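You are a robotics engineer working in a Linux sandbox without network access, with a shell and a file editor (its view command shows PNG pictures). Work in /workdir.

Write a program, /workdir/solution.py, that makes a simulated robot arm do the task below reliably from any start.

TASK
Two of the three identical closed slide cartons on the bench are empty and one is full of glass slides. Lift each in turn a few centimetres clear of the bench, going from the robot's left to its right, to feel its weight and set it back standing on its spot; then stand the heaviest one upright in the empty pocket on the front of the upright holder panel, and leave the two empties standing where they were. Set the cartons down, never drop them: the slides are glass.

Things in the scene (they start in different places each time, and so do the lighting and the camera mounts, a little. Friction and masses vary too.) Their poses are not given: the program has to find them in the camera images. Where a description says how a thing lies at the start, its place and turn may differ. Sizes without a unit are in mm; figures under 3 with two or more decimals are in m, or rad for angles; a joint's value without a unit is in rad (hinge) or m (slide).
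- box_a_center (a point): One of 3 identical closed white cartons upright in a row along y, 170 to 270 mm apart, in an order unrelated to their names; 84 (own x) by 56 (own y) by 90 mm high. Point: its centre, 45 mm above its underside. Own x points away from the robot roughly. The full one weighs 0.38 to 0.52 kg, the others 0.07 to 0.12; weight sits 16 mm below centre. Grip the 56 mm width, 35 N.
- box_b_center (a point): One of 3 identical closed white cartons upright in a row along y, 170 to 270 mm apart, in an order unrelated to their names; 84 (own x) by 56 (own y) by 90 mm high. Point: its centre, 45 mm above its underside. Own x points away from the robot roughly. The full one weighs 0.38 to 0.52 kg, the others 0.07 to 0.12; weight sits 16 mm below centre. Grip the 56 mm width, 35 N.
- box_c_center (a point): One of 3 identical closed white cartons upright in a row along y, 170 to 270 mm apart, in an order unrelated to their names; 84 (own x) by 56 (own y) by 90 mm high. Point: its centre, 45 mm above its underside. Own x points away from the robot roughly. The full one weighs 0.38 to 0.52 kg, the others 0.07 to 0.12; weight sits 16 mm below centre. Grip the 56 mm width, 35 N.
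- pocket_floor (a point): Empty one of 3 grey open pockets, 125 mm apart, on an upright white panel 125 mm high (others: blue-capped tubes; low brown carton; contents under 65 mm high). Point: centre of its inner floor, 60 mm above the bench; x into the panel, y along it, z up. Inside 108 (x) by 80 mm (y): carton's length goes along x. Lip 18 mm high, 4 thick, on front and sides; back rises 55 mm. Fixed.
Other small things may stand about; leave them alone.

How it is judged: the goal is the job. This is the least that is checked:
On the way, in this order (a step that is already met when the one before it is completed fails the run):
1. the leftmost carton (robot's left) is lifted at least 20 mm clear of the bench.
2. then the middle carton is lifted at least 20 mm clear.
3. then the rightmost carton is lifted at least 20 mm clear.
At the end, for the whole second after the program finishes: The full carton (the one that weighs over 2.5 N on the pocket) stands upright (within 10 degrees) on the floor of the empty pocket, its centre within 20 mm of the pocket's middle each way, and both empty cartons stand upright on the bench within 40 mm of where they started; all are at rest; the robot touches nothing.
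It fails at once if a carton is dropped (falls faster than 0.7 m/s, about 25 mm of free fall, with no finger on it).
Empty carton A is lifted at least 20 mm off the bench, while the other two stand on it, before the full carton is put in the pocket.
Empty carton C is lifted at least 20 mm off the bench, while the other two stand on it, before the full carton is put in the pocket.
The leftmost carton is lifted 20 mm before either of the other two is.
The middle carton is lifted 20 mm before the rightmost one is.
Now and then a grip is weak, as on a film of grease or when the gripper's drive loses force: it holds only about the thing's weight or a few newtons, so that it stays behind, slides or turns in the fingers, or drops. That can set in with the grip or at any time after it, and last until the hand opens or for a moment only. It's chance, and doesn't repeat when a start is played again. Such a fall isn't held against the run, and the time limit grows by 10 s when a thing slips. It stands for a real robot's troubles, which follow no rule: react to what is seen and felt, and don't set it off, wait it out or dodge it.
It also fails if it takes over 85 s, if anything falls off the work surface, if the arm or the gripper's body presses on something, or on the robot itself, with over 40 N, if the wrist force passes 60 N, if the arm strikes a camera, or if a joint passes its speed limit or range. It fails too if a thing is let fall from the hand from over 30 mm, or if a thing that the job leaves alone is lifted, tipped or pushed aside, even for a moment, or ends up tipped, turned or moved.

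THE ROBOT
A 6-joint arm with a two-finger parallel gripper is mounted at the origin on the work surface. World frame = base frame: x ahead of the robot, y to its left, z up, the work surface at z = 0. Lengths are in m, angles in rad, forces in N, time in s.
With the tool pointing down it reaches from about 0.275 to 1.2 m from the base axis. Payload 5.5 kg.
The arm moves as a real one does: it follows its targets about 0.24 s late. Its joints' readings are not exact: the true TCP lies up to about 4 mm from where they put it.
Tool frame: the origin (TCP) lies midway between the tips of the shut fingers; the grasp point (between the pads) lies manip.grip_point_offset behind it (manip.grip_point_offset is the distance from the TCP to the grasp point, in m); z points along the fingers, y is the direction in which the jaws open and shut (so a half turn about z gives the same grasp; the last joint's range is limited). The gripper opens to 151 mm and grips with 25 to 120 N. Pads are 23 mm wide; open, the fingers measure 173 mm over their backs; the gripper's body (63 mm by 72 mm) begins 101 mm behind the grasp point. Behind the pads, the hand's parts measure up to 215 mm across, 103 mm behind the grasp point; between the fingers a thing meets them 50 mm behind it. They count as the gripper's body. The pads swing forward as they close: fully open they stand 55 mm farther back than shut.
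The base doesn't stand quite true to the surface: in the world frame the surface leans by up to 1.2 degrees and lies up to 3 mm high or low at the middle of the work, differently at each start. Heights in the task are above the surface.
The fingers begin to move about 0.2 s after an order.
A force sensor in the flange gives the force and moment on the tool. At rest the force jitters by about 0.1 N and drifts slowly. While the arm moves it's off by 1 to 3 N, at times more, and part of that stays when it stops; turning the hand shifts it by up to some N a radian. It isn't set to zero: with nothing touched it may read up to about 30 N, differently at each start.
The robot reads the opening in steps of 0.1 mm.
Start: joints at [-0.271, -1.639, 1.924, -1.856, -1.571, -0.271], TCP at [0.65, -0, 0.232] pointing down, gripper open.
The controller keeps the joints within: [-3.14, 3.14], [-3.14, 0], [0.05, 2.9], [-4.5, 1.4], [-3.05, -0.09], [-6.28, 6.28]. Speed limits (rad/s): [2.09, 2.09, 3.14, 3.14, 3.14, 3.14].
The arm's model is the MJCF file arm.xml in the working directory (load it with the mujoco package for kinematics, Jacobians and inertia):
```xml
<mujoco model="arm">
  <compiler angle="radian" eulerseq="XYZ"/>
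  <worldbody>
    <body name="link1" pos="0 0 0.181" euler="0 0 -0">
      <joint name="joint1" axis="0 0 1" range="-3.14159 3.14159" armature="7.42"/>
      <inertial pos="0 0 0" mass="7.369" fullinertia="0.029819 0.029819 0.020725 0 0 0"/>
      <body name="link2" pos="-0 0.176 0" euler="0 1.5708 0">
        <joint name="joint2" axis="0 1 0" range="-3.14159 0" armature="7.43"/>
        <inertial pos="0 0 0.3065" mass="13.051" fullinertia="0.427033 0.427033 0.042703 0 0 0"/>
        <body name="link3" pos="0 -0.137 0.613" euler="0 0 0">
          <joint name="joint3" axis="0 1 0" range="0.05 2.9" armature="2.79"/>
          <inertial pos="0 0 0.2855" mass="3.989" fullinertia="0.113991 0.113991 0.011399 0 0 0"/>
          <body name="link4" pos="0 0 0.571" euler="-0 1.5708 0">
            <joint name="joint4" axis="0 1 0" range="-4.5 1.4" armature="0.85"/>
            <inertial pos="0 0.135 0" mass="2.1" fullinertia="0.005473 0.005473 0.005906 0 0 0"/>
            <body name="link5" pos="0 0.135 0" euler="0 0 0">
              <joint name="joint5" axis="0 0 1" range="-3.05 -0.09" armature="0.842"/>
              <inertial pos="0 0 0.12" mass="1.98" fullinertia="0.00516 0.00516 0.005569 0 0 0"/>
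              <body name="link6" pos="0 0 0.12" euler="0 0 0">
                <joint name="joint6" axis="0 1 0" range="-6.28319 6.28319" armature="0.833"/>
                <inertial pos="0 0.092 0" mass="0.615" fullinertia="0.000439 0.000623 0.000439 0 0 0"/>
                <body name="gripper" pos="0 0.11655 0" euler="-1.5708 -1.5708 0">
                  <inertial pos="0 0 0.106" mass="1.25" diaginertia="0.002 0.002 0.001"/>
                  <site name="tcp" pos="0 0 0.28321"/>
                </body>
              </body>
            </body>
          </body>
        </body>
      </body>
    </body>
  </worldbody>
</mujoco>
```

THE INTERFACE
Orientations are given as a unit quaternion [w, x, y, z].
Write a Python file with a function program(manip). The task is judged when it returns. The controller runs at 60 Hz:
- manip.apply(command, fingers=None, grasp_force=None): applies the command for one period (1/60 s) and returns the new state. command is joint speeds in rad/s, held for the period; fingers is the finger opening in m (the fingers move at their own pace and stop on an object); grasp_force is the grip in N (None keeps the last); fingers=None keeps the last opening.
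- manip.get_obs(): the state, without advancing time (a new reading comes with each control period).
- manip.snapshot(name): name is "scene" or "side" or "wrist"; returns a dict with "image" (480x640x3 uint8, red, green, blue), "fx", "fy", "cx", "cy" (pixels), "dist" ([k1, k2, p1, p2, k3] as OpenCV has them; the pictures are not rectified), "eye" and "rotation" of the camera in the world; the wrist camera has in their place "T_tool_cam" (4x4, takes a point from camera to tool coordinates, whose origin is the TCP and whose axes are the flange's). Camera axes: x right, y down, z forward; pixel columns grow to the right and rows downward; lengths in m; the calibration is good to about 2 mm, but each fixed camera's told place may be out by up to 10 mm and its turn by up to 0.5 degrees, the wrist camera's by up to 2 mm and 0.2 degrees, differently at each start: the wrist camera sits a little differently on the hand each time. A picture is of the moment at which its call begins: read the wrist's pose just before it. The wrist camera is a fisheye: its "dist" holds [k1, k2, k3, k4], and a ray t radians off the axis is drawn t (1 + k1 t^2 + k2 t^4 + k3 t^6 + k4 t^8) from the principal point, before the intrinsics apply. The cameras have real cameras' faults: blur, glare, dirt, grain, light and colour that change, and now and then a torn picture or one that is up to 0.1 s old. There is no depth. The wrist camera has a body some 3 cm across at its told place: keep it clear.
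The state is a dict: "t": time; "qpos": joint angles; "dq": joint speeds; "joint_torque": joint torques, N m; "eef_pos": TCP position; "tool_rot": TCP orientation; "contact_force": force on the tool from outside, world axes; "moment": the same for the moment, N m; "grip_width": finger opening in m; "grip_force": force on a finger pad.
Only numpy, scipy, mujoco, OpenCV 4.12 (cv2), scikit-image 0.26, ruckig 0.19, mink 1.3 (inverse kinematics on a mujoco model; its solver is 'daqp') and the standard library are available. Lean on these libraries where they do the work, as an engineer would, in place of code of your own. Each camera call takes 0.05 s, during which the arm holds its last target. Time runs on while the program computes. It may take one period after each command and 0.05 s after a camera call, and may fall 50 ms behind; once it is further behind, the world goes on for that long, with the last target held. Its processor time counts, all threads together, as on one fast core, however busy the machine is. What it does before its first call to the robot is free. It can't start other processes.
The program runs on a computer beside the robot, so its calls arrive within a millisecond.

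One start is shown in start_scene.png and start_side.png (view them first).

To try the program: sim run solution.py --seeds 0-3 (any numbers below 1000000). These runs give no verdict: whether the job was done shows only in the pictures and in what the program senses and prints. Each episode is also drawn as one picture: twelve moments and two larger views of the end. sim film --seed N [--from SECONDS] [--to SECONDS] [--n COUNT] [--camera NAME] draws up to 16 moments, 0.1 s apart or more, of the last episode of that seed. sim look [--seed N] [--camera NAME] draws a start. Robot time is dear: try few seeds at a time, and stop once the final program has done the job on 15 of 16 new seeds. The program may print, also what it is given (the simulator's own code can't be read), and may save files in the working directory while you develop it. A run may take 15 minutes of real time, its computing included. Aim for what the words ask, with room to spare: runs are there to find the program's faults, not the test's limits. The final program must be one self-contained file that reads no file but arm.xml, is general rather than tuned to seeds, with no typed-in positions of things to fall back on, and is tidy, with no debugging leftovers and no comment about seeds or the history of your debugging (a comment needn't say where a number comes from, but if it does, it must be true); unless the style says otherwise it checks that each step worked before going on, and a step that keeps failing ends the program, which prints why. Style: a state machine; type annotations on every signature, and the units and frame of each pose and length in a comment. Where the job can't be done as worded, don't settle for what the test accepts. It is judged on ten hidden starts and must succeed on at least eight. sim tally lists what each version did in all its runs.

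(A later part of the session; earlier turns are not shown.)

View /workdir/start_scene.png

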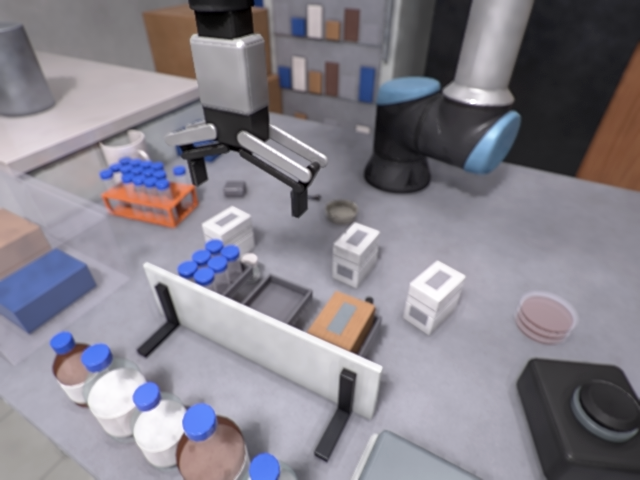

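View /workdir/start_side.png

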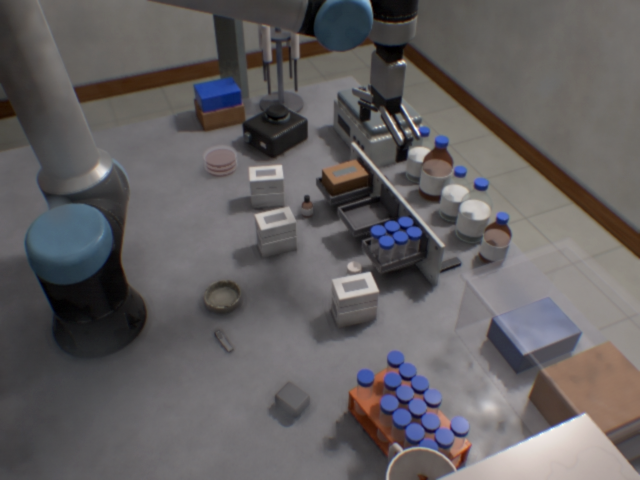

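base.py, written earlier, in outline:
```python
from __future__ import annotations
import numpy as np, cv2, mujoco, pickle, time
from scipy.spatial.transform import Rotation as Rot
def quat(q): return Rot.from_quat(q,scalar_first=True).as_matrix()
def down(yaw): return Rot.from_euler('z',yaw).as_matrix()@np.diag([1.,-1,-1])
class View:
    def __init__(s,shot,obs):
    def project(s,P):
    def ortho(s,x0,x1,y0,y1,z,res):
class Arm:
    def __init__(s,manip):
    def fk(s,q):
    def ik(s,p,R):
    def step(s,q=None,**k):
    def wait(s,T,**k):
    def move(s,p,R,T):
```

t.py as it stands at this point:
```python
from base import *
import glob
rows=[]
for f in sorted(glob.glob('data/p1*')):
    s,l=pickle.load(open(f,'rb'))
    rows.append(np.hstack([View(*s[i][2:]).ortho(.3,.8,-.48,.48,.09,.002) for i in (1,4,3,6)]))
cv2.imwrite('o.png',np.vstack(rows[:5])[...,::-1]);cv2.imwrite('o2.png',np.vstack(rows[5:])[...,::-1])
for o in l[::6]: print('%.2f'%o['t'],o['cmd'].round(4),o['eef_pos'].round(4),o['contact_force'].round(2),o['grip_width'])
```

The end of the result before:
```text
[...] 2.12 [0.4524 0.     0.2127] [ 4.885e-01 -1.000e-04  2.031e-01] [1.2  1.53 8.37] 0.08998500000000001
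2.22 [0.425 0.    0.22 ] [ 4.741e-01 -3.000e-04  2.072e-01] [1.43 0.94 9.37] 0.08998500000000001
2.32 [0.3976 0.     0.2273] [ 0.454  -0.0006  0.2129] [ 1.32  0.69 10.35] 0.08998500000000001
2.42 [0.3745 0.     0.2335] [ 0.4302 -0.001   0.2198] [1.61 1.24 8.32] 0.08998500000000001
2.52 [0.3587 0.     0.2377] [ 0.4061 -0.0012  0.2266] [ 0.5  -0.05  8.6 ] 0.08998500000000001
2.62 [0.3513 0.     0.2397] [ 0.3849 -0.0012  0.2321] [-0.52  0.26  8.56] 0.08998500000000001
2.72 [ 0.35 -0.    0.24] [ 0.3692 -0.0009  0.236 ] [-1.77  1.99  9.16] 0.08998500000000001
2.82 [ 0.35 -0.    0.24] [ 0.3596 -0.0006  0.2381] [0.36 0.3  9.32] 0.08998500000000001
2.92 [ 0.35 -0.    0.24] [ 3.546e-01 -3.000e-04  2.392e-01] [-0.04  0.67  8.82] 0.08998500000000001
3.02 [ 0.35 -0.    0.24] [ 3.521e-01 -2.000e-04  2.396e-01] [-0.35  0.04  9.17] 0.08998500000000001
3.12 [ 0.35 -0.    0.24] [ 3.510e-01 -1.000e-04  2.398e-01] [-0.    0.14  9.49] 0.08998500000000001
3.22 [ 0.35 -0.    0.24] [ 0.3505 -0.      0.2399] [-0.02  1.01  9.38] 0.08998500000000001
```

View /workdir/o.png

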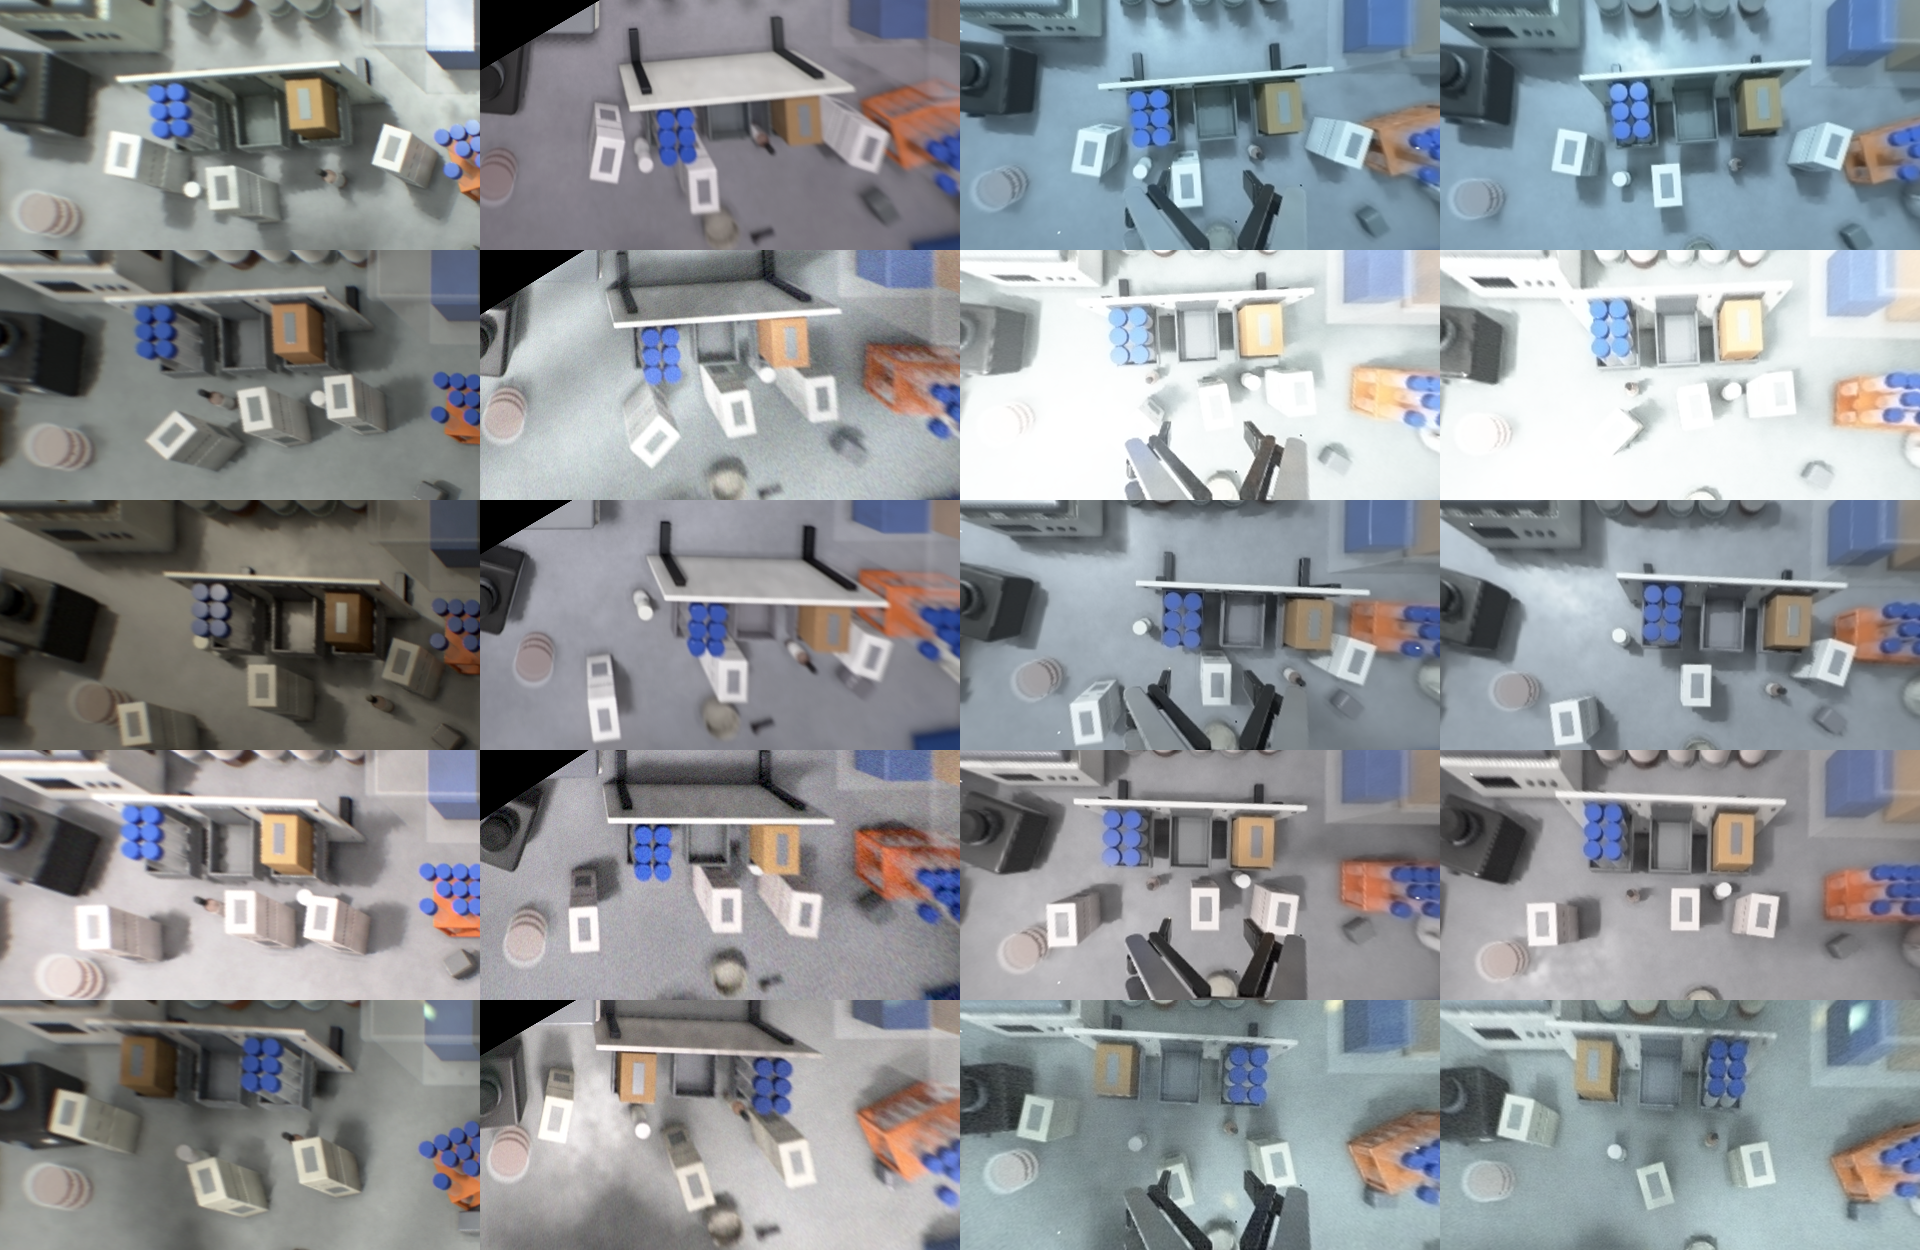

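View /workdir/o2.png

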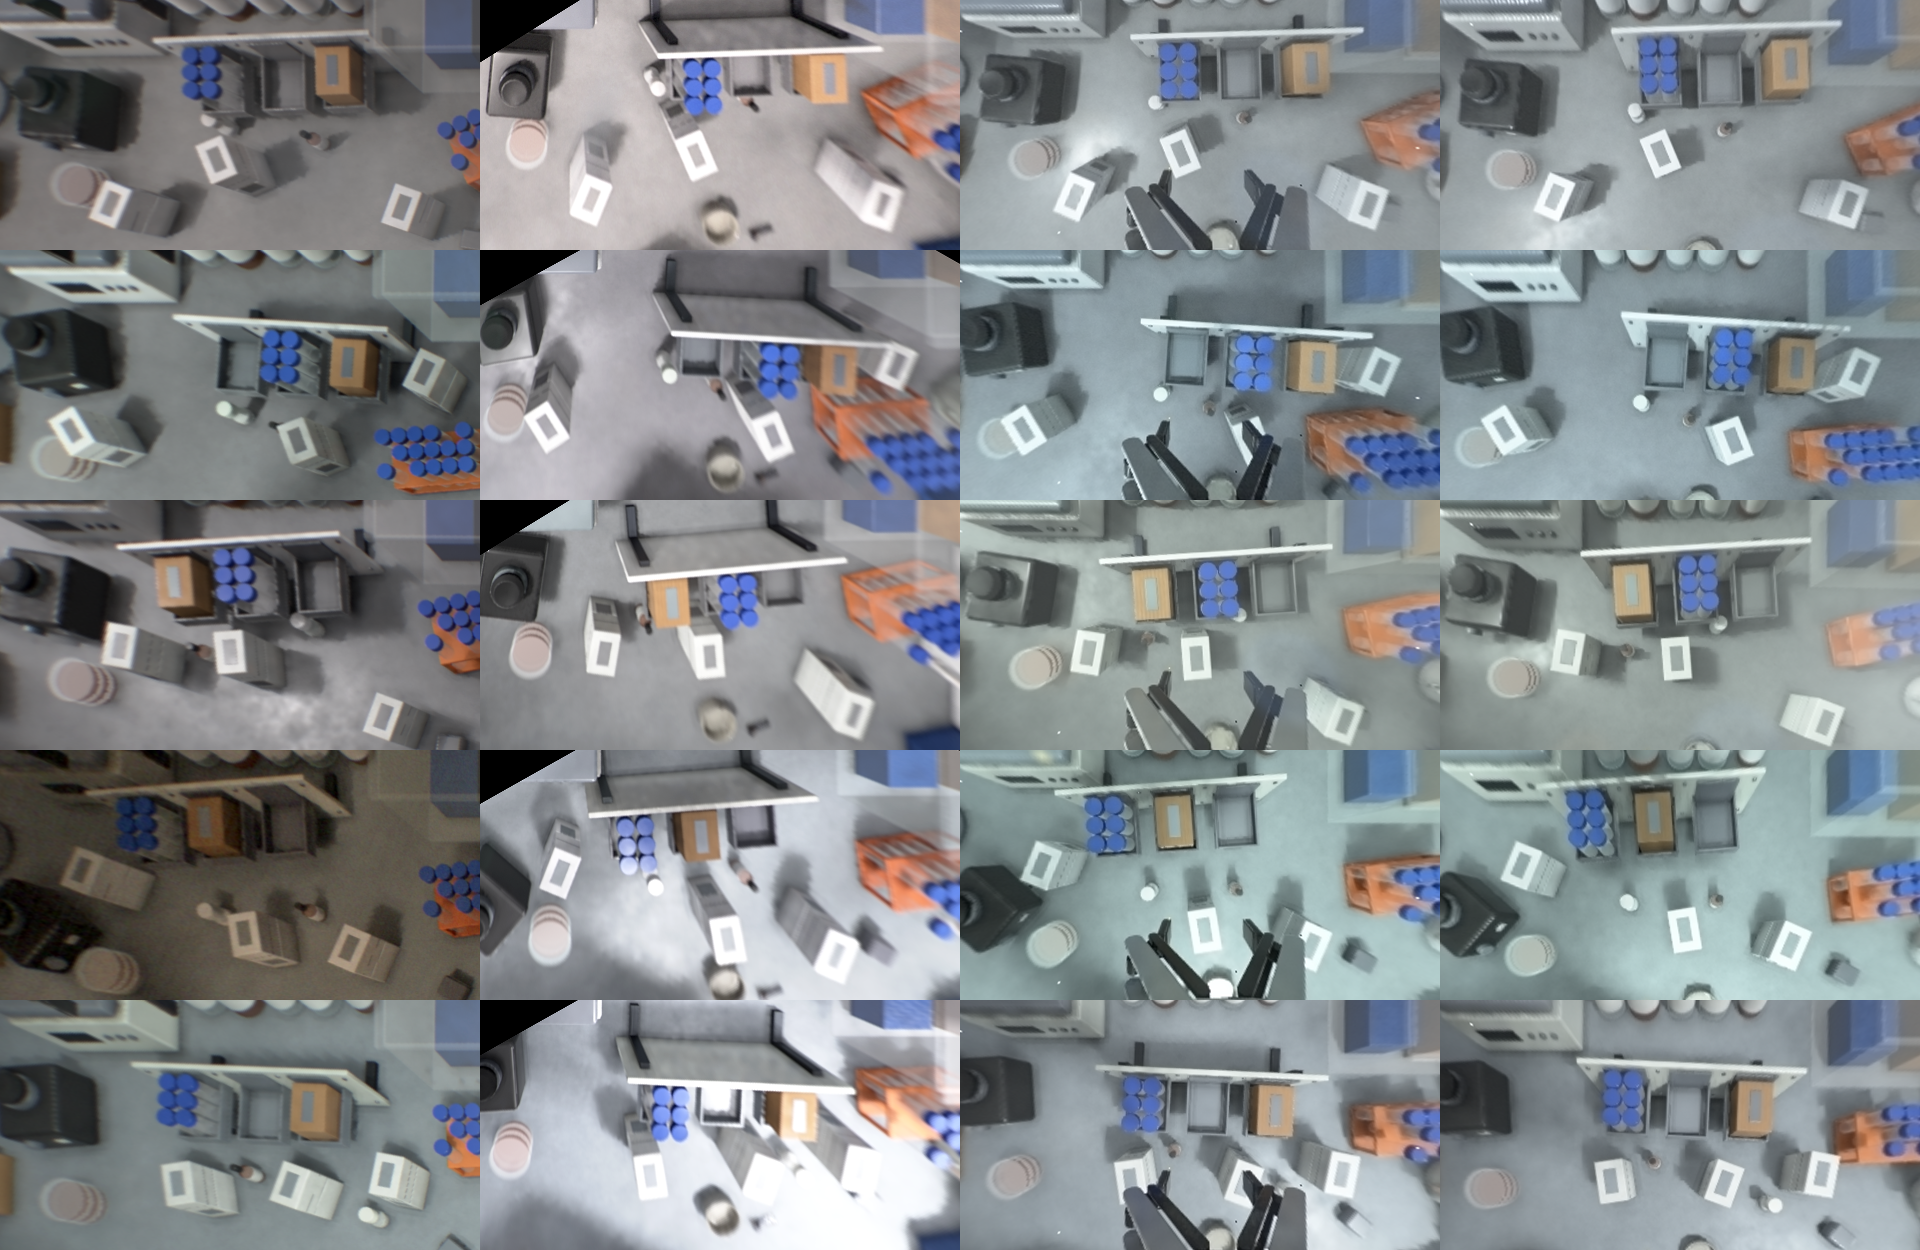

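```bash
cd /workdir; cat > t.py <<'E'
from base import *
import glob
rows=[]
for k,(x,y) in {'0.9554':(.57,-.03),'0.9695':(.635,0.005),'0.9778':(.62,.02),'0.9803':(.66,.04)}.items():
    s,l=pickle.load(open(f'data/p1_{k}.pkl','rb'))
    rows.append(np.hstack([View(*s[i][2:]).ortho(x-.1,x+.0999,y-.1,y+.0999,.078,.000667) for i in (1,4,2,3,6)]))
cv2.imwrite('o.png',np.vstack(rows)[...,::-1])
s,l=pickle.load(open(f'data/p1_0.9778.pkl','rb'));x,y=.482,-.01
cv2.imwrite('o2.png',np.hstack([View(*s[i][2:]).ortho(x-.08,x+.0799,y-.08,y+.0799,.09,.0004) for i in (1,4,3,6)])[...,::-1])
E
python t.py
```

View /workdir/o.png

View /workdir/o2.png

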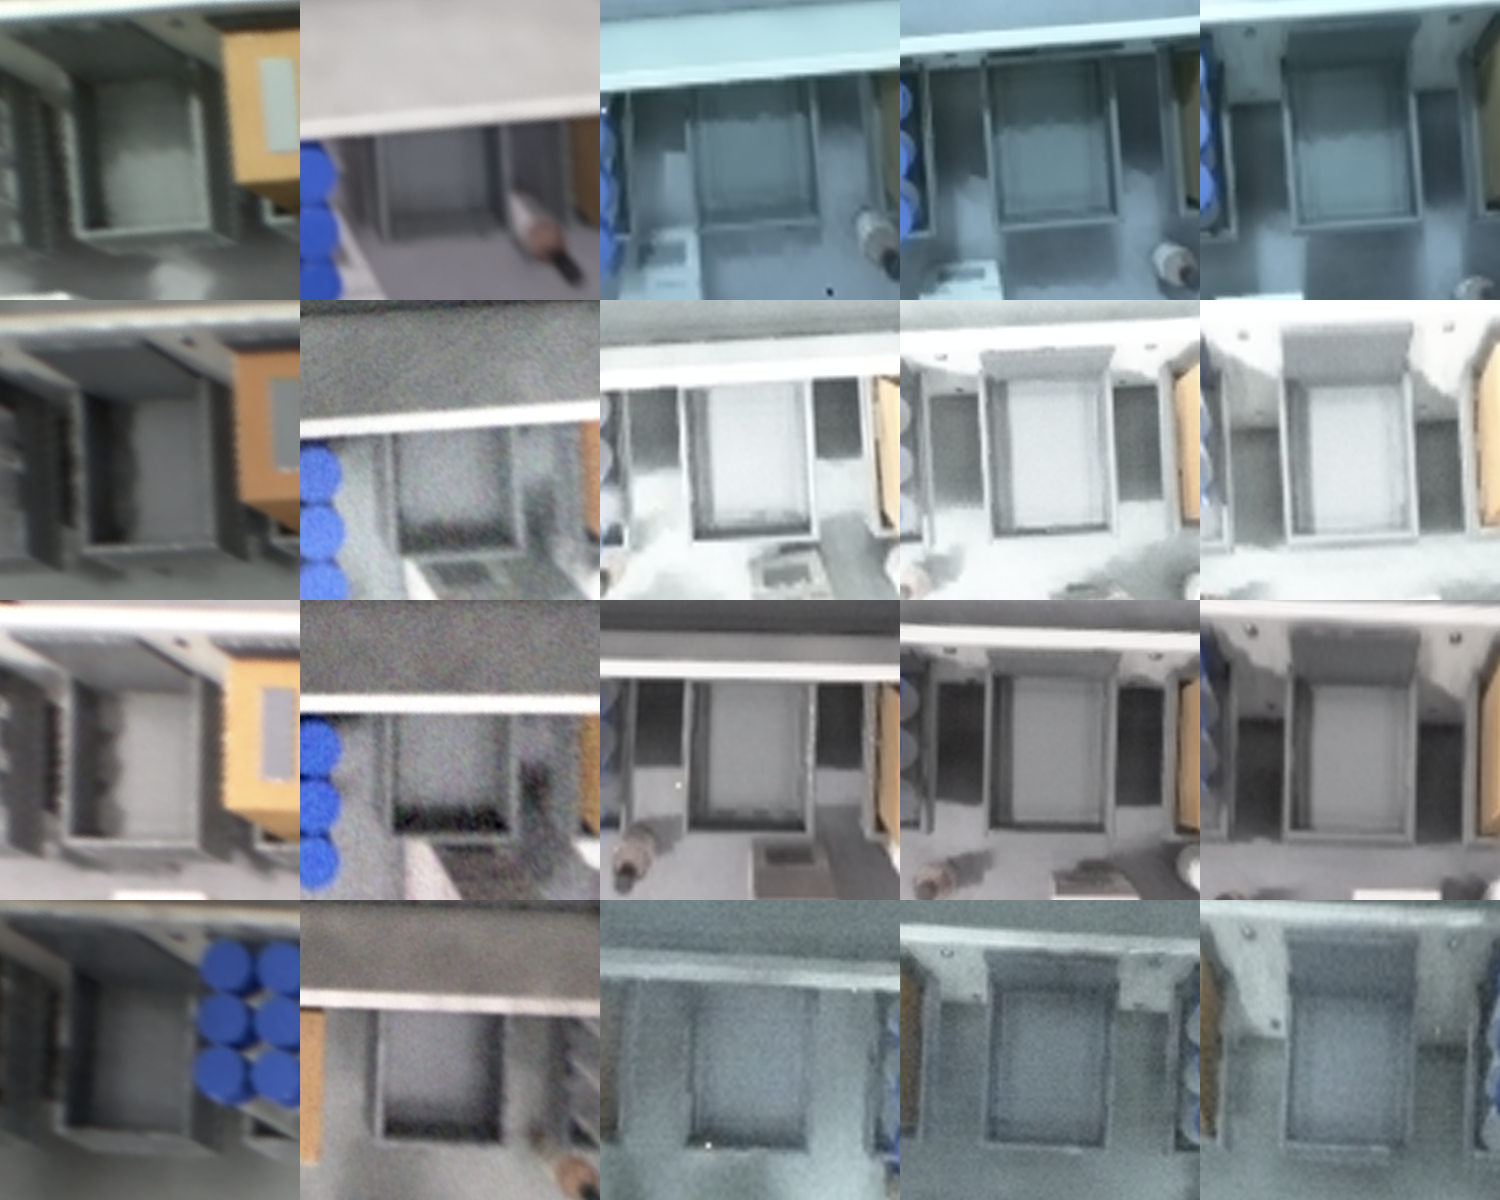

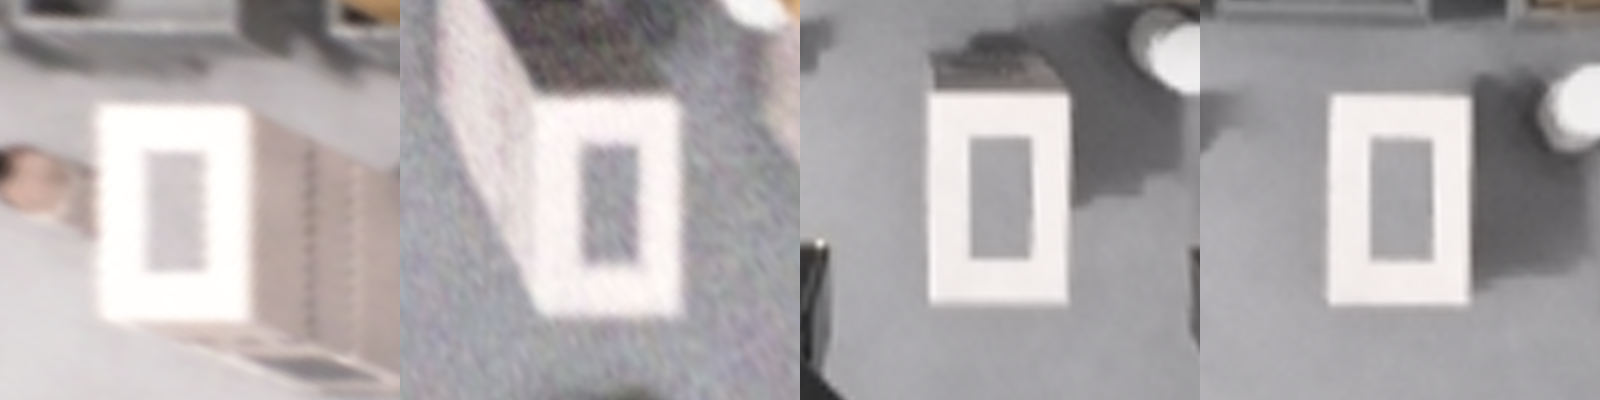

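```bash
cd /workdir; cat > vision.py <<'E'
"""Weigh three slide cartons by hand and stand the full one in the holder's empty pocket.

Units: m, rad, N, s, and px in pictures.  Frames:
  world   the robot's base: x ahead, y left, z up.
  tool    origin at the TCP, z along the fingers, y across the jaws.
  carton  origin at the middle of its underside, x along its length, z up.
  holder  origin on the bench below the middle pocket's centre, x into the panel, z up.
A "pose" is [x, y, z, yaw] in the world frame (m, rad) of an upright thing, or of the TCP
with the tool pointing down.
"""
from __future__ import annotations

from dataclasses import dataclass, field
from enum import Enum, auto
from typing import Any, Callable, Sequence

import cv2
import mink
import mujoco
import numpy as np
import ruckig
from scipy.ndimage import map_coordinates, maximum_filter
from scipy.optimize import least_squares
from scipy.spatial.transform import Rotation

Array = np.ndarray

# Sizes of the things, m, in their own frames.
CARTON_LENGTH, CARTON_WIDTH, CARTON_HEIGHT = 0.084, 0.056, 0.090
LABEL_LENGTH, LABEL_WIDTH = 0.050, 0.025  # grey label in the middle of a carton's top
POCKET_LENGTH, POCKET_WIDTH, POCKET_WALL = 0.108, 0.080, 0.004
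POCKET_YS = (-0.125, 0.0, 0.125)
FLOOR_Z, LIP_Z, BACK_Z, CONTENTS_Z, PANEL_Z = 0.060, 0.078, 0.115, 0.110, 0.125
PANEL_LENGTH, PANEL_THICKNESS = 0.415, 0.010

# The part of the bench that is searched, and the search grid's pitch: m, world frame.
SEARCH_X, SEARCH_Y, SEARCH_PITCH = (0.22, 0.92), (-0.54, 0.54), 0.004


# ---------------------------------------------------------------- geometry and cameras

def turn(yaw: float) -> Array:
    """Rotation matrix for `yaw` (rad) about z."""
    c, s = np.cos(yaw), np.sin(yaw)
    return np.array([[c, -s, 0.0], [s, c, 0.0], [0.0, 0.0, 1.0]])


def to_world(pose: Array, points: Array) -> Array:
    """Points (m) in the frame of `pose` -> world frame."""
    return points @ turn(pose[3]).T + pose[:3]


def shifted(pose: Array, x: float = 0.0, y: float = 0.0, z: float = 0.0) -> Array:
    """`pose` moved by x, y, z (m) along its own axes."""
    return np.append(to_world(pose, np.array([x, y, z])), pose[3])


def grid(*axes: Sequence[float] | Array) -> Array:
    """All combinations of the axes' values, one to a row."""
    return np.stack(np.meshgrid(*axes, indexing="ij"), -1).reshape(-1, len(axes))


def span(reach: float, pitch: float) -> Array:
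    """Values from -reach to +reach, `pitch` apart (any one unit)."""
    steps = round(reach / pitch)
    return np.arange(-steps, steps + 1) * pitch


class View:
    """One picture with the told place of its camera."""

    def __init__(self, name: str, shot: dict[str, Any], obs: dict[str, Any]) -> None:
        self.name = name
        self.image = shot["image"]
        grey = cv2.cvtColor(self.image, cv2.COLOR_RGB2GRAY).astype(np.float32)
        self.grey = cv2.GaussianBlur(grey, (0, 0), 0.7)
        # Grey-level step across an edge that stands out from this picture's grain.
        self.grain = 1.5 + 2.0 * float(np.median(np.abs(self.grey[::4, 2:] - self.grey[::4, :-2])))
        self.focal = np.array([shot["fx"], shot["fy"]])  # px
        self.centre = np.array([shot["cx"], shot["cy"]])  # px
        self.dist = shot["dist"]
        # eye: m, world frame; axes: camera -> world rotation.
        if name == "wrist":
            tool = Rotation.from_quat(obs["tool_rot"], scalar_first=True).as_matrix()
            self.axes = tool @ shot["T_tool_cam"][:3, :3]
            self.eye = obs["eef_pos"] + tool @ shot["T_tool_cam"][:3, 3]
        else:
            self.axes = Rotation.from_quat(shot["rotation"], scalar_first=True).as_matrix()
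            self.eye = np.array(shot["eye"])

    def project(self, points: Array, error: Array) -> Array:
        """World points (m) -> px.  `error`: the camera's shift (m) and turn (rad), world frame."""
        ray = (points - self.eye - error[:3]) @ (cv2.Rodrigues(error[3:])[0] @ self.axes)
        x, y, z = ray[..., 0], ray[..., 1], ray[..., 2]
        if self.name == "wrist":
            radius = np.hypot(x, y) + 1e-12
            angle = np.arctan2(radius, z)
            scale = angle * np.polyval([*self.dist[::-1], 1.0], angle * angle) / radius
            u, v = x * scale, y * scale
        else:
            k1, k2, p1, p2, k3 = self.dist
            x, y = x / z, y / z
            r2 = np.minimum(x * x + y * y, 1.5)  # the polynomial folds back outside the picture
            scale = np.polyval([k3, k2, k1, 1.0], r2)
            u = x * scale + 2 * p1 * x * y + p2 * (r2 + 2 * x * x)
            v = y * scale + 2 * p2 * x * y + p1 * (r2 + 2 * y * y)
        return np.stack([u, v], -1) * self.focal + self.centre

    def sample(self, pixels: Array, channel: int | None = None) -> Array:
        """Grey levels, or one colour channel's, at `pixels` (px)."""
        plane = self.grey if channel is None else self.image[..., channel]
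        return map_coordinates(plane, [pixels[..., 1], pixels[..., 0]], np.float32, 1, "nearest")


# ---------------------------------------------------------------- edge models

# An edge model is an array [sample, 3, xyz] in the thing's own frame.  Each sample holds a point
# on an edge (m), the unit vector across the edge to its brighter side, and the one along it.

def edge(start: Sequence[float], end: Sequence[float], bright: Sequence[float], pitch: float) -> Array:
    """Samples `pitch` (m) apart of the edge from `start` to `end` (m, the thing's frame)."""
    along = np.subtract(end, start)
    length = float(np.linalg.norm(along))
    count = max(2, round(length / pitch))
    return np.array([[start + along * (i + 0.5) / count, bright, along / length] for i in range(count)])


def rectangle(x: float, y: float, z: float, length: float, width: float, inward: float,
              pitch: float) -> list[Array]:
    """The near, right, left and far edges of a level rectangle centred on x, y, z (m, the thing's
    frame).  `inward` is 1 if it is brighter than its surroundings and -1 if darker."""
    x0, x1, y0, y1 = x - length / 2, x + length / 2, y - width / 2, y + width / 2
    return [edge((x0, y0, z), (x0, y1, z), (inward, 0, 0), pitch),
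            edge((x0, y0, z), (x1, y0, z), (0, inward, 0), pitch),
            edge((x0, y1, z), (x1, y1, z), (0, -inward, 0), pitch),
            edge((x1, y0, z), (x1, y1, z), (-inward, 0, 0), pitch)]


def carton_edges() -> Array:
    """The outline of a carton's white top and of the label on it (carton frame)."""
    return np.concatenate(rectangle(0, 0, CARTON_HEIGHT, CARTON_LENGTH, CARTON_WIDTH, 1, 0.008)
                          + rectangle(0, 0, CARTON_HEIGHT, LABEL_LENGTH, LABEL_WIDTH, -1, 0.006))


def holder_edges() -> Array:
    """The panel's top, the pockets' rims and the sides of their grey backs (holder frame)."""
    back_x = POCKET_LENGTH / 2 + POCKET_WALL
    outer_width = POCKET_WIDTH + 2 * POCKET_WALL
    parts = rectangle(back_x + PANEL_THICKNESS / 2, 0, PANEL_Z, PANEL_THICKNESS, PANEL_LENGTH, 1, 0.014)
    for y in POCKET_YS:
        parts += rectangle(0, y, LIP_Z, POCKET_LENGTH, POCKET_WIDTH, -1, 0.014)[:3]
        parts += rectangle(0, y, LIP_Z, 2 * back_x, outer_width, 1, 0.014)[:3]
        for side in (-1, 1):
            side_y = y + side * outer_width / 2
            parts.append(edge((back_x, side_y, LIP_Z), (back_x, side_y, BACK_Z), (0, side, 0), 0.010))
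    return np.concatenate(parts)


CARTON_EDGES, HOLDER_EDGES = carton_edges(), holder_edges()


# ---------------------------------------------------------------- perception

@dataclass(eq=False)
class Thing:
    """Something that stands upright on the bench."""
    edges: Array  # edge model, own frame
    pose: Array  # m, rad, world frame


@dataclass
class Sighting:
    """The edges of one thing as measured in one picture."""
    thing: Thing
    view: View
    points: Array  # m, the thing's frame
    pixels: Array  # px, where each point's edge was found
    normals: Array  # unit vectors across the edges, in the picture
    weights: Array  # 1/px


class Scene:
    """Joint estimate of the things' poses, the bench's plane and the fixed cameras' errors."""

    BENCH_MIDDLE = np.array([np.mean(SEARCH_X), np.mean(SEARCH_Y)])  # m, world frame
    BENCH_SIGMA = [0.004, 0.012, 0.012]  # height (m) and slopes along world x and y
    CAMERA_SIGMA = [0.006] * 3 + [0.005] * 3  # shift (m) and turn (rad)

    def __init__(self) -> None:
        self.bench = np.zeros(3)
        self.errors = {name: np.zeros(6) for name in ("scene", "side", "wrist")}
        self.sightings: list[Sighting] = []

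    def on_bench(self, x: float, y: float, yaw: float) -> Array:
        """The pose of a thing standing at x, y (m) and yaw (rad) in the world frame."""
        return np.array([x, y, self.bench[0] + self.bench[1:] @ ([x, y] - self.BENCH_MIDDLE), yaw])

    def project(self, view: View, points: Array) -> Array:
        """World points (m) -> px, allowing for the camera's estimated error."""
        return view.project(points, self.errors[view.name])

    def search(self, views: Sequence[View], edges: Array, yaws: Array, count: int,
               height: float = 0.0) -> list[tuple[float, Array]]:
        """The `count` best matches (score, pose) of a model's level edges, for a thing at one of
        `yaws` (rad, world frame) standing `height` (m) above the bench."""
        xs, ys = np.arange(*SEARCH_X, SEARCH_PITCH), np.arange(*SEARCH_Y, SEARCH_PITCH)
        level = edges[edges[:, 2, 2] == 0]
        total = np.zeros((len(yaws), len(xs), len(ys)), np.float32)
        for view in views:
            score = np.zeros_like(total)
            for z in np.unique(level[:, 0, 2]):
                top_down = view.sample(self.project(view, grid(xs, ys, [z + height])))
                slopes = np.array(np.gradient(top_down.reshape(len(xs), len(ys))))
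                slopes /= np.linalg.norm(slopes, axis=0) + view.grain / 2
                part = level[level[:, 0, 2] == z]
                for layer, yaw in zip(score, yaws):
                    turned = part @ turn(yaw).T
                    cells = np.round(turned[:, 0, :2] / SEARCH_PITCH).astype(int)
                    half = np.abs(cells).max(0)
                    for axis in (0, 1):
                        kernel = np.zeros(2 * half + 1, np.float32)
                        np.add.at(kernel, tuple((cells + half).T), turned[:, 1, axis] / len(level))
                        layer += cv2.filter2D(slopes[axis], -1, kernel, borderType=cv2.BORDER_CONSTANT)
            slack = 3 if view.name == "wrist" else 7  # grid cells over which the cameras disagree
            total += (0.9 * maximum_filter(score, (1, slack, slack)) + 0.1 * score) / len(views)
        matches = []
        for _ in range(count):
            k, i, j = np.unravel_index(total.argmax(), total.shape)
            matches.append((float(total[k, i, j]), shifted(self.on_bench(xs[i], ys[j], yaws[k]), z=height)))
            total[:, np.hypot(xs[:, None] - xs[i], ys - ys[j]) < CARTON_WIDTH] = -1
        return matches

    def match(self, view: View, edges: Array, pose: Array, shifts: Array) -> Array:
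        """How well (-1 to 1) the picture shows the model at `pose` plus each of `shifts`
        (m, world frame)."""
        pixels = self.project(view, to_world(pose, edges[:, 0]) + shifts[:, None])
        across = 1.2 * self.normals(view, edges, pose)  # px
        step = view.sample(pixels + across) - view.sample(pixels - across)
        return (step / (np.abs(step) + view.grain)).mean(1)

    def normals(self, view: View, edges: Array, pose: Array) -> Array:
        """Unit vectors in the picture across the model's edges, to their brighter sides."""
        at, bright, along = (self.project(view, to_world(pose, edges[:, 0] + 1e-3 * nudge))
                             for nudge in (0.0, edges[:, 1], edges[:, 2]))
        normals = (along - at)[:, ::-1] * [1, -1]
        normals *= np.sign(((bright - at) * normals).sum(1, keepdims=True))
        return normals / (np.linalg.norm(normals, axis=1, keepdims=True) + 1e-12)

    def align(self, views: Sequence[View], edges: Array, pose: Array, reach: float,
              yaws: Array) -> tuple[float, Array]:
        """The best match (score, pose) within `reach` (m) and the turns `yaws` (rad) of `pose`."""
        best = (-1.0, pose)
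        for steps, turns in ((span(reach, 0.002), yaws), (span(0.002, 0.001), yaws / 3)):
            centre, shifts = best[1], grid(steps, steps, [0.0])
            for yaw in turns:
                scores = np.mean([self.match(v, edges, centre + [0, 0, 0, yaw], shifts) for v in views], 0)
                if scores.max() > best[0]:
                    best = (float(scores.max()), centre + [*shifts[scores.argmax()], yaw])
        return best

    def observe(self, view: View, thing: Thing, reach: float, yaws: Array) -> bool:
        """Measure the thing's edges, if it shows within `reach` (m) and `yaws` (rad) of its pose."""
        score, pose = self.align([view], thing.edges, thing.pose, reach, yaws)
        if score < MIN_MATCH:
            return False
        points, normals = thing.edges[:, 0], self.normals(view, thing.edges, pose)
        line = self.project(view, to_world(pose, points)) + span(2.0, 0.125)[:, None, None] * normals
        steps = view.sample(line + 0.75 * normals) - view.sample(line - 0.75 * normals)
        peak, step = steps.argmax(0), steps.max(0)
        found = np.flatnonzero((step > view.grain / 2) & (peak > 0) & (peak < len(line) - 1))
        self.sightings.append(Sighting(thing, view, points[found], line[peak[found], found],
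                                       normals[found], step[found] / (step[found] + 2 * view.grain)))
        return True

    def adjust(self) -> None:
        """Fit the poses, the bench and the cameras' errors to all sightings."""
        things = list(dict.fromkeys(s.thing for s in self.sightings))
        sigma = np.array(self.BENCH_SIGMA + 2 * self.CAMERA_SIGMA)

        def adopt(values: Array) -> None:
            self.bench, self.errors["scene"], self.errors["side"], rest = np.split(values.copy(), [3, 9, 15])
            for thing, place in zip(things, rest.reshape(-1, 3)):
                thing.pose = self.on_bench(*place)

        def residuals(values: Array) -> Array:
            adopt(values)
            misses = np.concatenate([
                ((self.project(s.view, to_world(s.thing.pose, s.points)) - s.pixels) * s.normals).sum(1)
                * s.weights for s in self.sightings])
            softened = misses / (1 + (misses / 0.4) ** 2) ** 0.25  # stray edges count for less
            return np.concatenate([softened, values[:15] / sigma])

        start = np.concatenate([self.bench, self.errors["scene"], self.errors["side"],
                                *(thing.pose[[0, 1, 3]] for thing in things)])
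        adopt(least_squares(residuals, start, x_scale="jac", ftol=1e-3, max_nfev=12).x)

    def pocket_hues(self, views: Sequence[View], holder: Thing) -> Array:
        """Each pocket's colour on a scale from blue (-1) to red (1)."""
        patches = np.array([grid(span(0.036, 0.006), y + span(0.024, 0.004), [CONTENTS_Z]) for y in POCKET_YS])
        hues = []
        for view in views:
            pixels = self.project(view, to_world(holder.pose, patches))
            red, blue = view.sample(pixels, 0).mean(1), view.sample(pixels, 2).mean(1)
            hues.append((red - blue) / (red + blue + 1))
        return np.mean(hues, 0)

MIN_MATCH=0.2
E
cat > t.py <<'E'
from vision import *
import glob,pickle,time
cv2.setNumThreads(1)
np.set_printoptions(precision=3,suppress=True,linewidth=200)
avg={.125:[],.078:[]}
for f in sorted(glob.glob('data/p1*')):
    s,l=pickle.load(open(f,'rb'))
    V=[View(s[i][0],*s[i][2:]) for i in (1,4,6,3)]
    sc=Scene(); t=time.process_time()
    c=sc.search(V[:3],CARTON_EDGES,np.radians(np.arange(-90,90,7.5)),5);t1=time.process_time()
    h=sc.search(V[:3],HOLDER_EDGES,span(.5,.03),2);t2=time.process_time()
    print(f,np.array([a for a,_ in c]),np.array([a for a,_ in h]))
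    T=[Thing(CARTON_EDGES,p) for _,p in c[:3]]+[Thing(HOLDER_EDGES,h[0][1])]
    P=[x.pose for x in T]
    for x in T:
        for v in V: sc.observe(v,x,.016,span(.1,.05) if x.edges is CARTON_EDGES else span(.024,.012))
    t3=time.process_time();sc.adjust();t4=time.process_time()
    for x,p in zip(T,P):
        al=[sc.align([v],x.edges,x.pose,.016,span(.02,.01)) for v in V]
        print('  ',x.pose,(x.pose-p),np.array([a[0] for a in al]),np.array([1e3*np.linalg.norm((a[1]-x.pose)[:2]) for a in al]).round(1))
    print('  ',sc.bench,sc.errors['scene'],sc.errors['side'],sc.pocket_hues(V[1:],T[3]),np.diff([t,t1,t2,t3,t4]))
    for z in avg:
        g=grid(span(.1,.0005)[::-1],span(.25,.0005)[::-1],[z])
        for v in V[2:]: avg[z].append(v.sample(sc.project(v,to_world(T[3].pose,g))).reshape(401,1001))
cv2.imwrite('o.png',np.vstack([np.mean(a,0) for a in avg.values()]))
a=np.mean(avg[.125],0); print(np.c_[100-np.arange(50,100,2)*.5,a[50:100:2,200:800].mean(1)].T.round()); print(np.c_[250-np.arange(70,110,2)*.5,a[70:80,70:110:2].mean(0),a[70:80,::-1][:,70:110:2].mean(0)].T.round())
E
OMP_NUM_THREADS=1 python t.py
```

View /workdir/o.png

```text
data/p1_0.9554.pkl [0.894 0.89  0.869 0.439 0.407] [0.348 0.27 ]
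   [0.43  0.027 0.002 0.075] [ 0.006 -0.005  0.002 -0.056] [0.937 0.929 0.941 0.932] [0. 1. 0. 0.]
   [ 0.509 -0.308 -0.001 -0.313] [ 0.005 -0.008 -0.001 -0.051] [0.942 0.914 0.92  0.925] [0.  0.  1.4 1. ]
   [ 0.496  0.219  0.005 -0.177] [ 0.004 -0.009  0.005 -0.046] [0.923 0.935 0.932 0.925] [0. 1. 0. 0.]
   [ 0.577 -0.031  0.002  0.073] [ 0.001 -0.003  0.002  0.013] [0.531 0.358 0.544 0.461] [2. 1. 0. 2.]
   [0.003 0.005 0.011] [ 0.007 -0.006 -0.001 -0.005 -0.003 -0.001] [ 0.002  0.001  0.001 -0.004 -0.    -0.005] [ 0.054 -0.122 -0.441] [0.746 1.706 0.585 0.291]
data/p1_0.9695.pkl [0.78  0.72  0.635 0.403 0.381] [0.325 0.273]
   [ 0.514 -0.199  0.002  0.097] [ 0.006  0.001  0.002 -0.034] [0.946 0.839 0.627 0.552] [1.  1.4 2.2 1. ]
   [ 0.488 -0.032  0.004  0.173] [0.004 0.    0.004 0.042] [0.949 0.814 0.462 0.567] [0.  1.4 2.2 1.4]
   [ 0.436  0.131  0.005 -0.762] [ 0.004 -0.005  0.005  0.024] [0.945 0.801 0.344 0.309] [0.  2.  1.  8.1]
   [0.632 0.007 0.003 0.053] [ 0.004 -0.001  0.003 -0.007] [0.553 0.363 0.432 0.437] [1. 1. 1. 2.]
   [ 0.003 -0.009  0.008] [ 0.004  0.001 -0.003 -0.005 -0.006 -0.003] [ 0.003  0.004  0.004 -0.004 -0.004 -0.   ] [ 0.098 -0.024 -0.25 ] [0.666 1.711 0.608 0.267]
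data/p1_0.9765.pkl [0.872 0.862 0.847 0.413 0.41 ] [0.378 0.307]
   [ 0.43  -0.033 -0.002 -0.012] [-0.002 -0.001 -0.002 -0.012] [0.93  0.911 0.934 0.927] [0. 1. 1. 0.]
   [ 0.354  0.229 -0.002  0.127] [-0.002  0.001 -0.002 -0.004] [0.938 0.929 0.935 0.931] [1. 1. 0. 1.]
   [ 0.477 -0.314 -0.002 -0.311] [-0.003  0.002 -0.002 -0.049] [0.917 0.909 0.927 0.925] [0.  0.  1.4 1.4]
   [ 0.559 -0.088  0.    -0.041] [-0.001  0.004  0.    -0.011] [0.545 0.336 0.548 0.417] [0.  2.8 3.  1.4]
   [0.    0.015 0.002] [ 0.004 -0.007  0.002 -0.002  0.004 -0.007] [-0.001 -0.001  0.004  0.004  0.004 -0.002] [ 0.121 -0.048 -0.366] [0.693 1.673 0.588 0.258]
data/p1_0.9778.pkl [0.857 0.847 0.791 0.443 0.439] [0.342 0.301]
   [ 0.482 -0.01  -0.001 -0.012] [ 0.002 -0.002 -0.001 -0.012] [0.893 0.83  0.934 0.936] [0.  1.4 0.  0. ]
   [ 0.47  -0.167 -0.003 -0.136] [ 0.002 -0.003 -0.003 -0.005] [0.877 0.825 0.924 0.921] [0.  1.  0.  2.2]
   [0.452 0.274 0.003 0.04 ] [ 0.004 -0.006  0.003  0.04 ] [0.852 0.863 0.921 0.925] [1. 1. 0. 1.]
   [ 0.619  0.021 -0.001 -0.027] [ 0.003  0.001 -0.001  0.003] [0.53  0.393 0.499 0.522] [1.  1.4 1.4 1.4]
   [-0.001 -0.002  0.013] [-0.002 -0.002 -0.003 -0.004 -0.006 -0.01 ] [ 0.004  0.003 -0.003 -0.005  0.001 -0.005] [ 0.174 -0.009 -0.369] [0.707 1.603 0.564 0.289]
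data/p1_0.9803.pkl [0.822 0.815 0.811 0.45  0.409] [0.318 0.278]
   [0.43  0.05  0.005 0.286] [-0.002 -0.006  0.005  0.024] [0.922 0.871 0.867 0.488] [0. 1. 0. 5.]
   [ 0.565  0.326  0.005 -0.206] [ 0.001 -0.006  0.005  0.056] [0.934 0.834 0.897 0.895] [1. 1. 0. 1.]
   [ 0.472 -0.153  0.004  0.195] [-0.004 -0.001  0.004  0.065] [0.925 0.842 0.878 0.852] [0.  1.  0.  2.2]
   [ 0.65   0.041  0.002 -0.052] [-0.006 -0.015  0.002  0.008] [0.499 0.341 0.439 0.494] [2.2 1.  2.2 1.4]
   [ 0.003 -0.013  0.004] [-0.005 -0.003 -0.    -0.006 -0.003 -0.007] [-0.003 -0.007 -0.002 -0.001  0.003  0.   ] [-0.347 -0.065  0.099] [0.721 1.76  0.624 0.379]
data/p1_0.9817.pkl [0.875 0.855 0.841 0.474 0.431] [0.403 0.3  ]
   [0.494 0.04  0.001 0.392] [ 0.006 -0.004  0.001 -0.001] [0.95  0.888 0.938 0.937] [0. 0. 0. 0.]
   [ 0.407  0.251  0.002 -0.411] [ 0.003 -0.005  0.002 -0.018] [0.95  0.837 0.921 0.918] [1.  1.4 0.  1. ]
   [ 0.394 -0.332  0.004 -0.354] [ 0.006 -0.004  0.004  0.039] [0.942 0.875 0.919 0.918] [1.  2.8 1.  1. ]
   [ 0.657 -0.082 -0.001  0.03 ] [ 0.001 -0.002 -0.001 -0.   ] [0.58  0.388 0.573 0.562] [0.  2.2 1.  2.2]
   [ 0.    -0.015 -0.004] [ 0.002 -0.007  0.001 -0.005 -0.004 -0.001] [-0.002 -0.004  0.003 -0.003 -0.006 -0.009] [ 0.124 -0.024 -0.34 ] [0.791 1.67  0.596 0.346]
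data/p1_0.9831.pkl [0.881 0.877 0.839 0.525 0.422] [0.366 0.281]
   [ 0.42  -0.104  0.002  0.369] [-0.004  0.004  0.002 -0.023] [0.933 0.912 0.912 0.533] [ 0.   1.   1.  19.7]
   [0.442 0.351 0.002 0.556] [-0.002  0.003  0.002  0.033] [0.939 0.927 0.919 0.923] [0.  1.4 0.  1. ]
   [ 0.558 -0.359 -0.    -0.436] [-0.002  0.005 -0.    -0.043] [0.935 0.923 0.91  0.921] [0.  1.4 0.  1. ]
   [ 0.576 -0.095 -0.001 -0.062] [ 0.004 -0.003 -0.001 -0.002] [0.498 0.36  0.54  0.495] [2.8 2.  2.8 1.4]
   [-0.    -0.016  0.001] [-0.006  0.001  0.006 -0.001 -0.004 -0.004] [-0.003  0.002  0.004  0.004 -0.001 -0.002] [ 0.108 -0.414 -0.078] [0.717 1.753 0.617 0.26 ]
data/p1_0.9847.pkl [0.85  0.843 0.787 0.425 0.41 ] [0.357 0.296]
   [0.484 0.008 0.    0.079] [-0.004 -0.004  0.    -0.052] [0.929 0.898 0.948 0.943] [0. 1. 0. 0.]
   [ 0.496  0.223  0.003 -0.172] [-0.004 -0.005  0.003 -0.041] [0.935 0.915 0.918 0.94 ] [0. 1. 0. 0.]
   [ 0.356 -0.291 -0.003 -0.356] [-0.004 -0.011 -0.003  0.036] [0.931 0.879 0.889 0.903] [1.  3.2 1.4 2.2]
   [ 0.62  -0.031 -0.     0.065] [-0.    -0.003 -0.     0.005] [0.531 0.38  0.558 0.589] [1.4 1.4 1.  2. ]
   [ 0.    -0.     0.012] [ 0.004 -0.008  0.005 -0.01  -0.002 -0.007] [-0.008 -0.     0.001 -0.005  0.005 -0.003] [-0.02  -0.338  0.129] [0.712 1.652 0.679 0.345]
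data/p1_0.9907.pkl [0.849 0.836 0.795 0.397 0.396] [0.327 0.271]
   [ 0.569  0.317  0.002 -0.388] [0.005 0.001 0.002 0.005] [0.853 0.933 0.924 0.928] [0. 0. 0. 1.]
   [ 0.441 -0.008  0.003  0.163] [ 0.005 -0.     0.003  0.032] [0.895 0.872 0.919 0.896] [1.  2.2 0.  0. ]
   [ 0.41  -0.218  0.003 -0.413] [ 0.006  0.002  0.003 -0.021] [0.905 0.834 0.916 0.634] [0. 5. 0. 3.]
   [ 0.655  0.051 -0.     0.07 ] [ 0.007 -0.013 -0.     0.01 ] [0.483 0.298 0.374 0.374] [ 2.2 12.6  7.1  8. ]
   [ 0.001 -0.018  0.002] [ 0.003 -0.006 -0.003  0.001 -0.009 -0.005] [ 0.002  0.003  0.002 -0.001 -0.001 -0.005] [-0.062  0.105 -0.319] [0.749 1.786 0.721 0.233]
data/p1_1.0073.pkl [0.83  0.694 0.689 0.43  0.427] [0.377 0.299]
   [0.439 0.139 0.001 0.143] [-0.001  0.003  0.001  0.012] [0.92  0.819 0.917 0.719] [1. 0. 0. 4.]
   [ 0.453 -0.282  0.002 -0.193] [0.001 0.006 0.002 0.069] [0.935 0.377 0.927 0.913] [1. 0. 0. 0.]
   [ 0.434 -0.087  0.001 -0.356] [0.002 0.005 0.001 0.037] [0.922 0.382 0.927 0.691] [2.  1.4 0.  2. ]
   [ 0.586 -0.016 -0.    -0.046] [ 0.002  0.    -0.     0.014] [0.552 0.413 0.538 0.52 ] [2.8 1.4 2.2 1. ]
   [ 0.    -0.008 -0.002] [-0.008 -0.003  0.001  0.003  0.001 -0.001] [-0.001  0.006  0.001  0.004 -0.    -0.004] [ 0.113 -0.043 -0.32 ] [0.715 1.751 0.63  0.241]
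[[ 75.  74.  73.  72.  71.  70.  69.  68.  67.  66.  65.  64.  63.  62.  61.  60.  59.  58.  57.  56.  55.  54.  53.  52.  51.]
 [137. 137. 138. 140. 146. 156. 171. 187. 203. 214. 221. 225. 226. 224. 220. 210. 197. 181. 166. 152. 142. 134. 128. 124. 120.]]
[[215. 214. 213. 212. 211. 210. 209. 208. 207. 206. 205. 204. 203. 202. 201. 200. 199. 198. 197. 196.]
 [166. 167. 169. 174. 180. 189. 200. 210. 219. 224. 228. 229. 230. 230. 230. 230. 230. 230. 231. 231.]
 [156. 158. 160. 164. 170. 177. 186. 196. 204. 210. 215. 218. 219. 220. 221. 221. 221. 221. 220. 220.]]
[ WARN:0@44.792] global loadsave.cpp:1063 imwrite_ Unsupported depth image for selected encoder is fallbacked to CV_8U.
```

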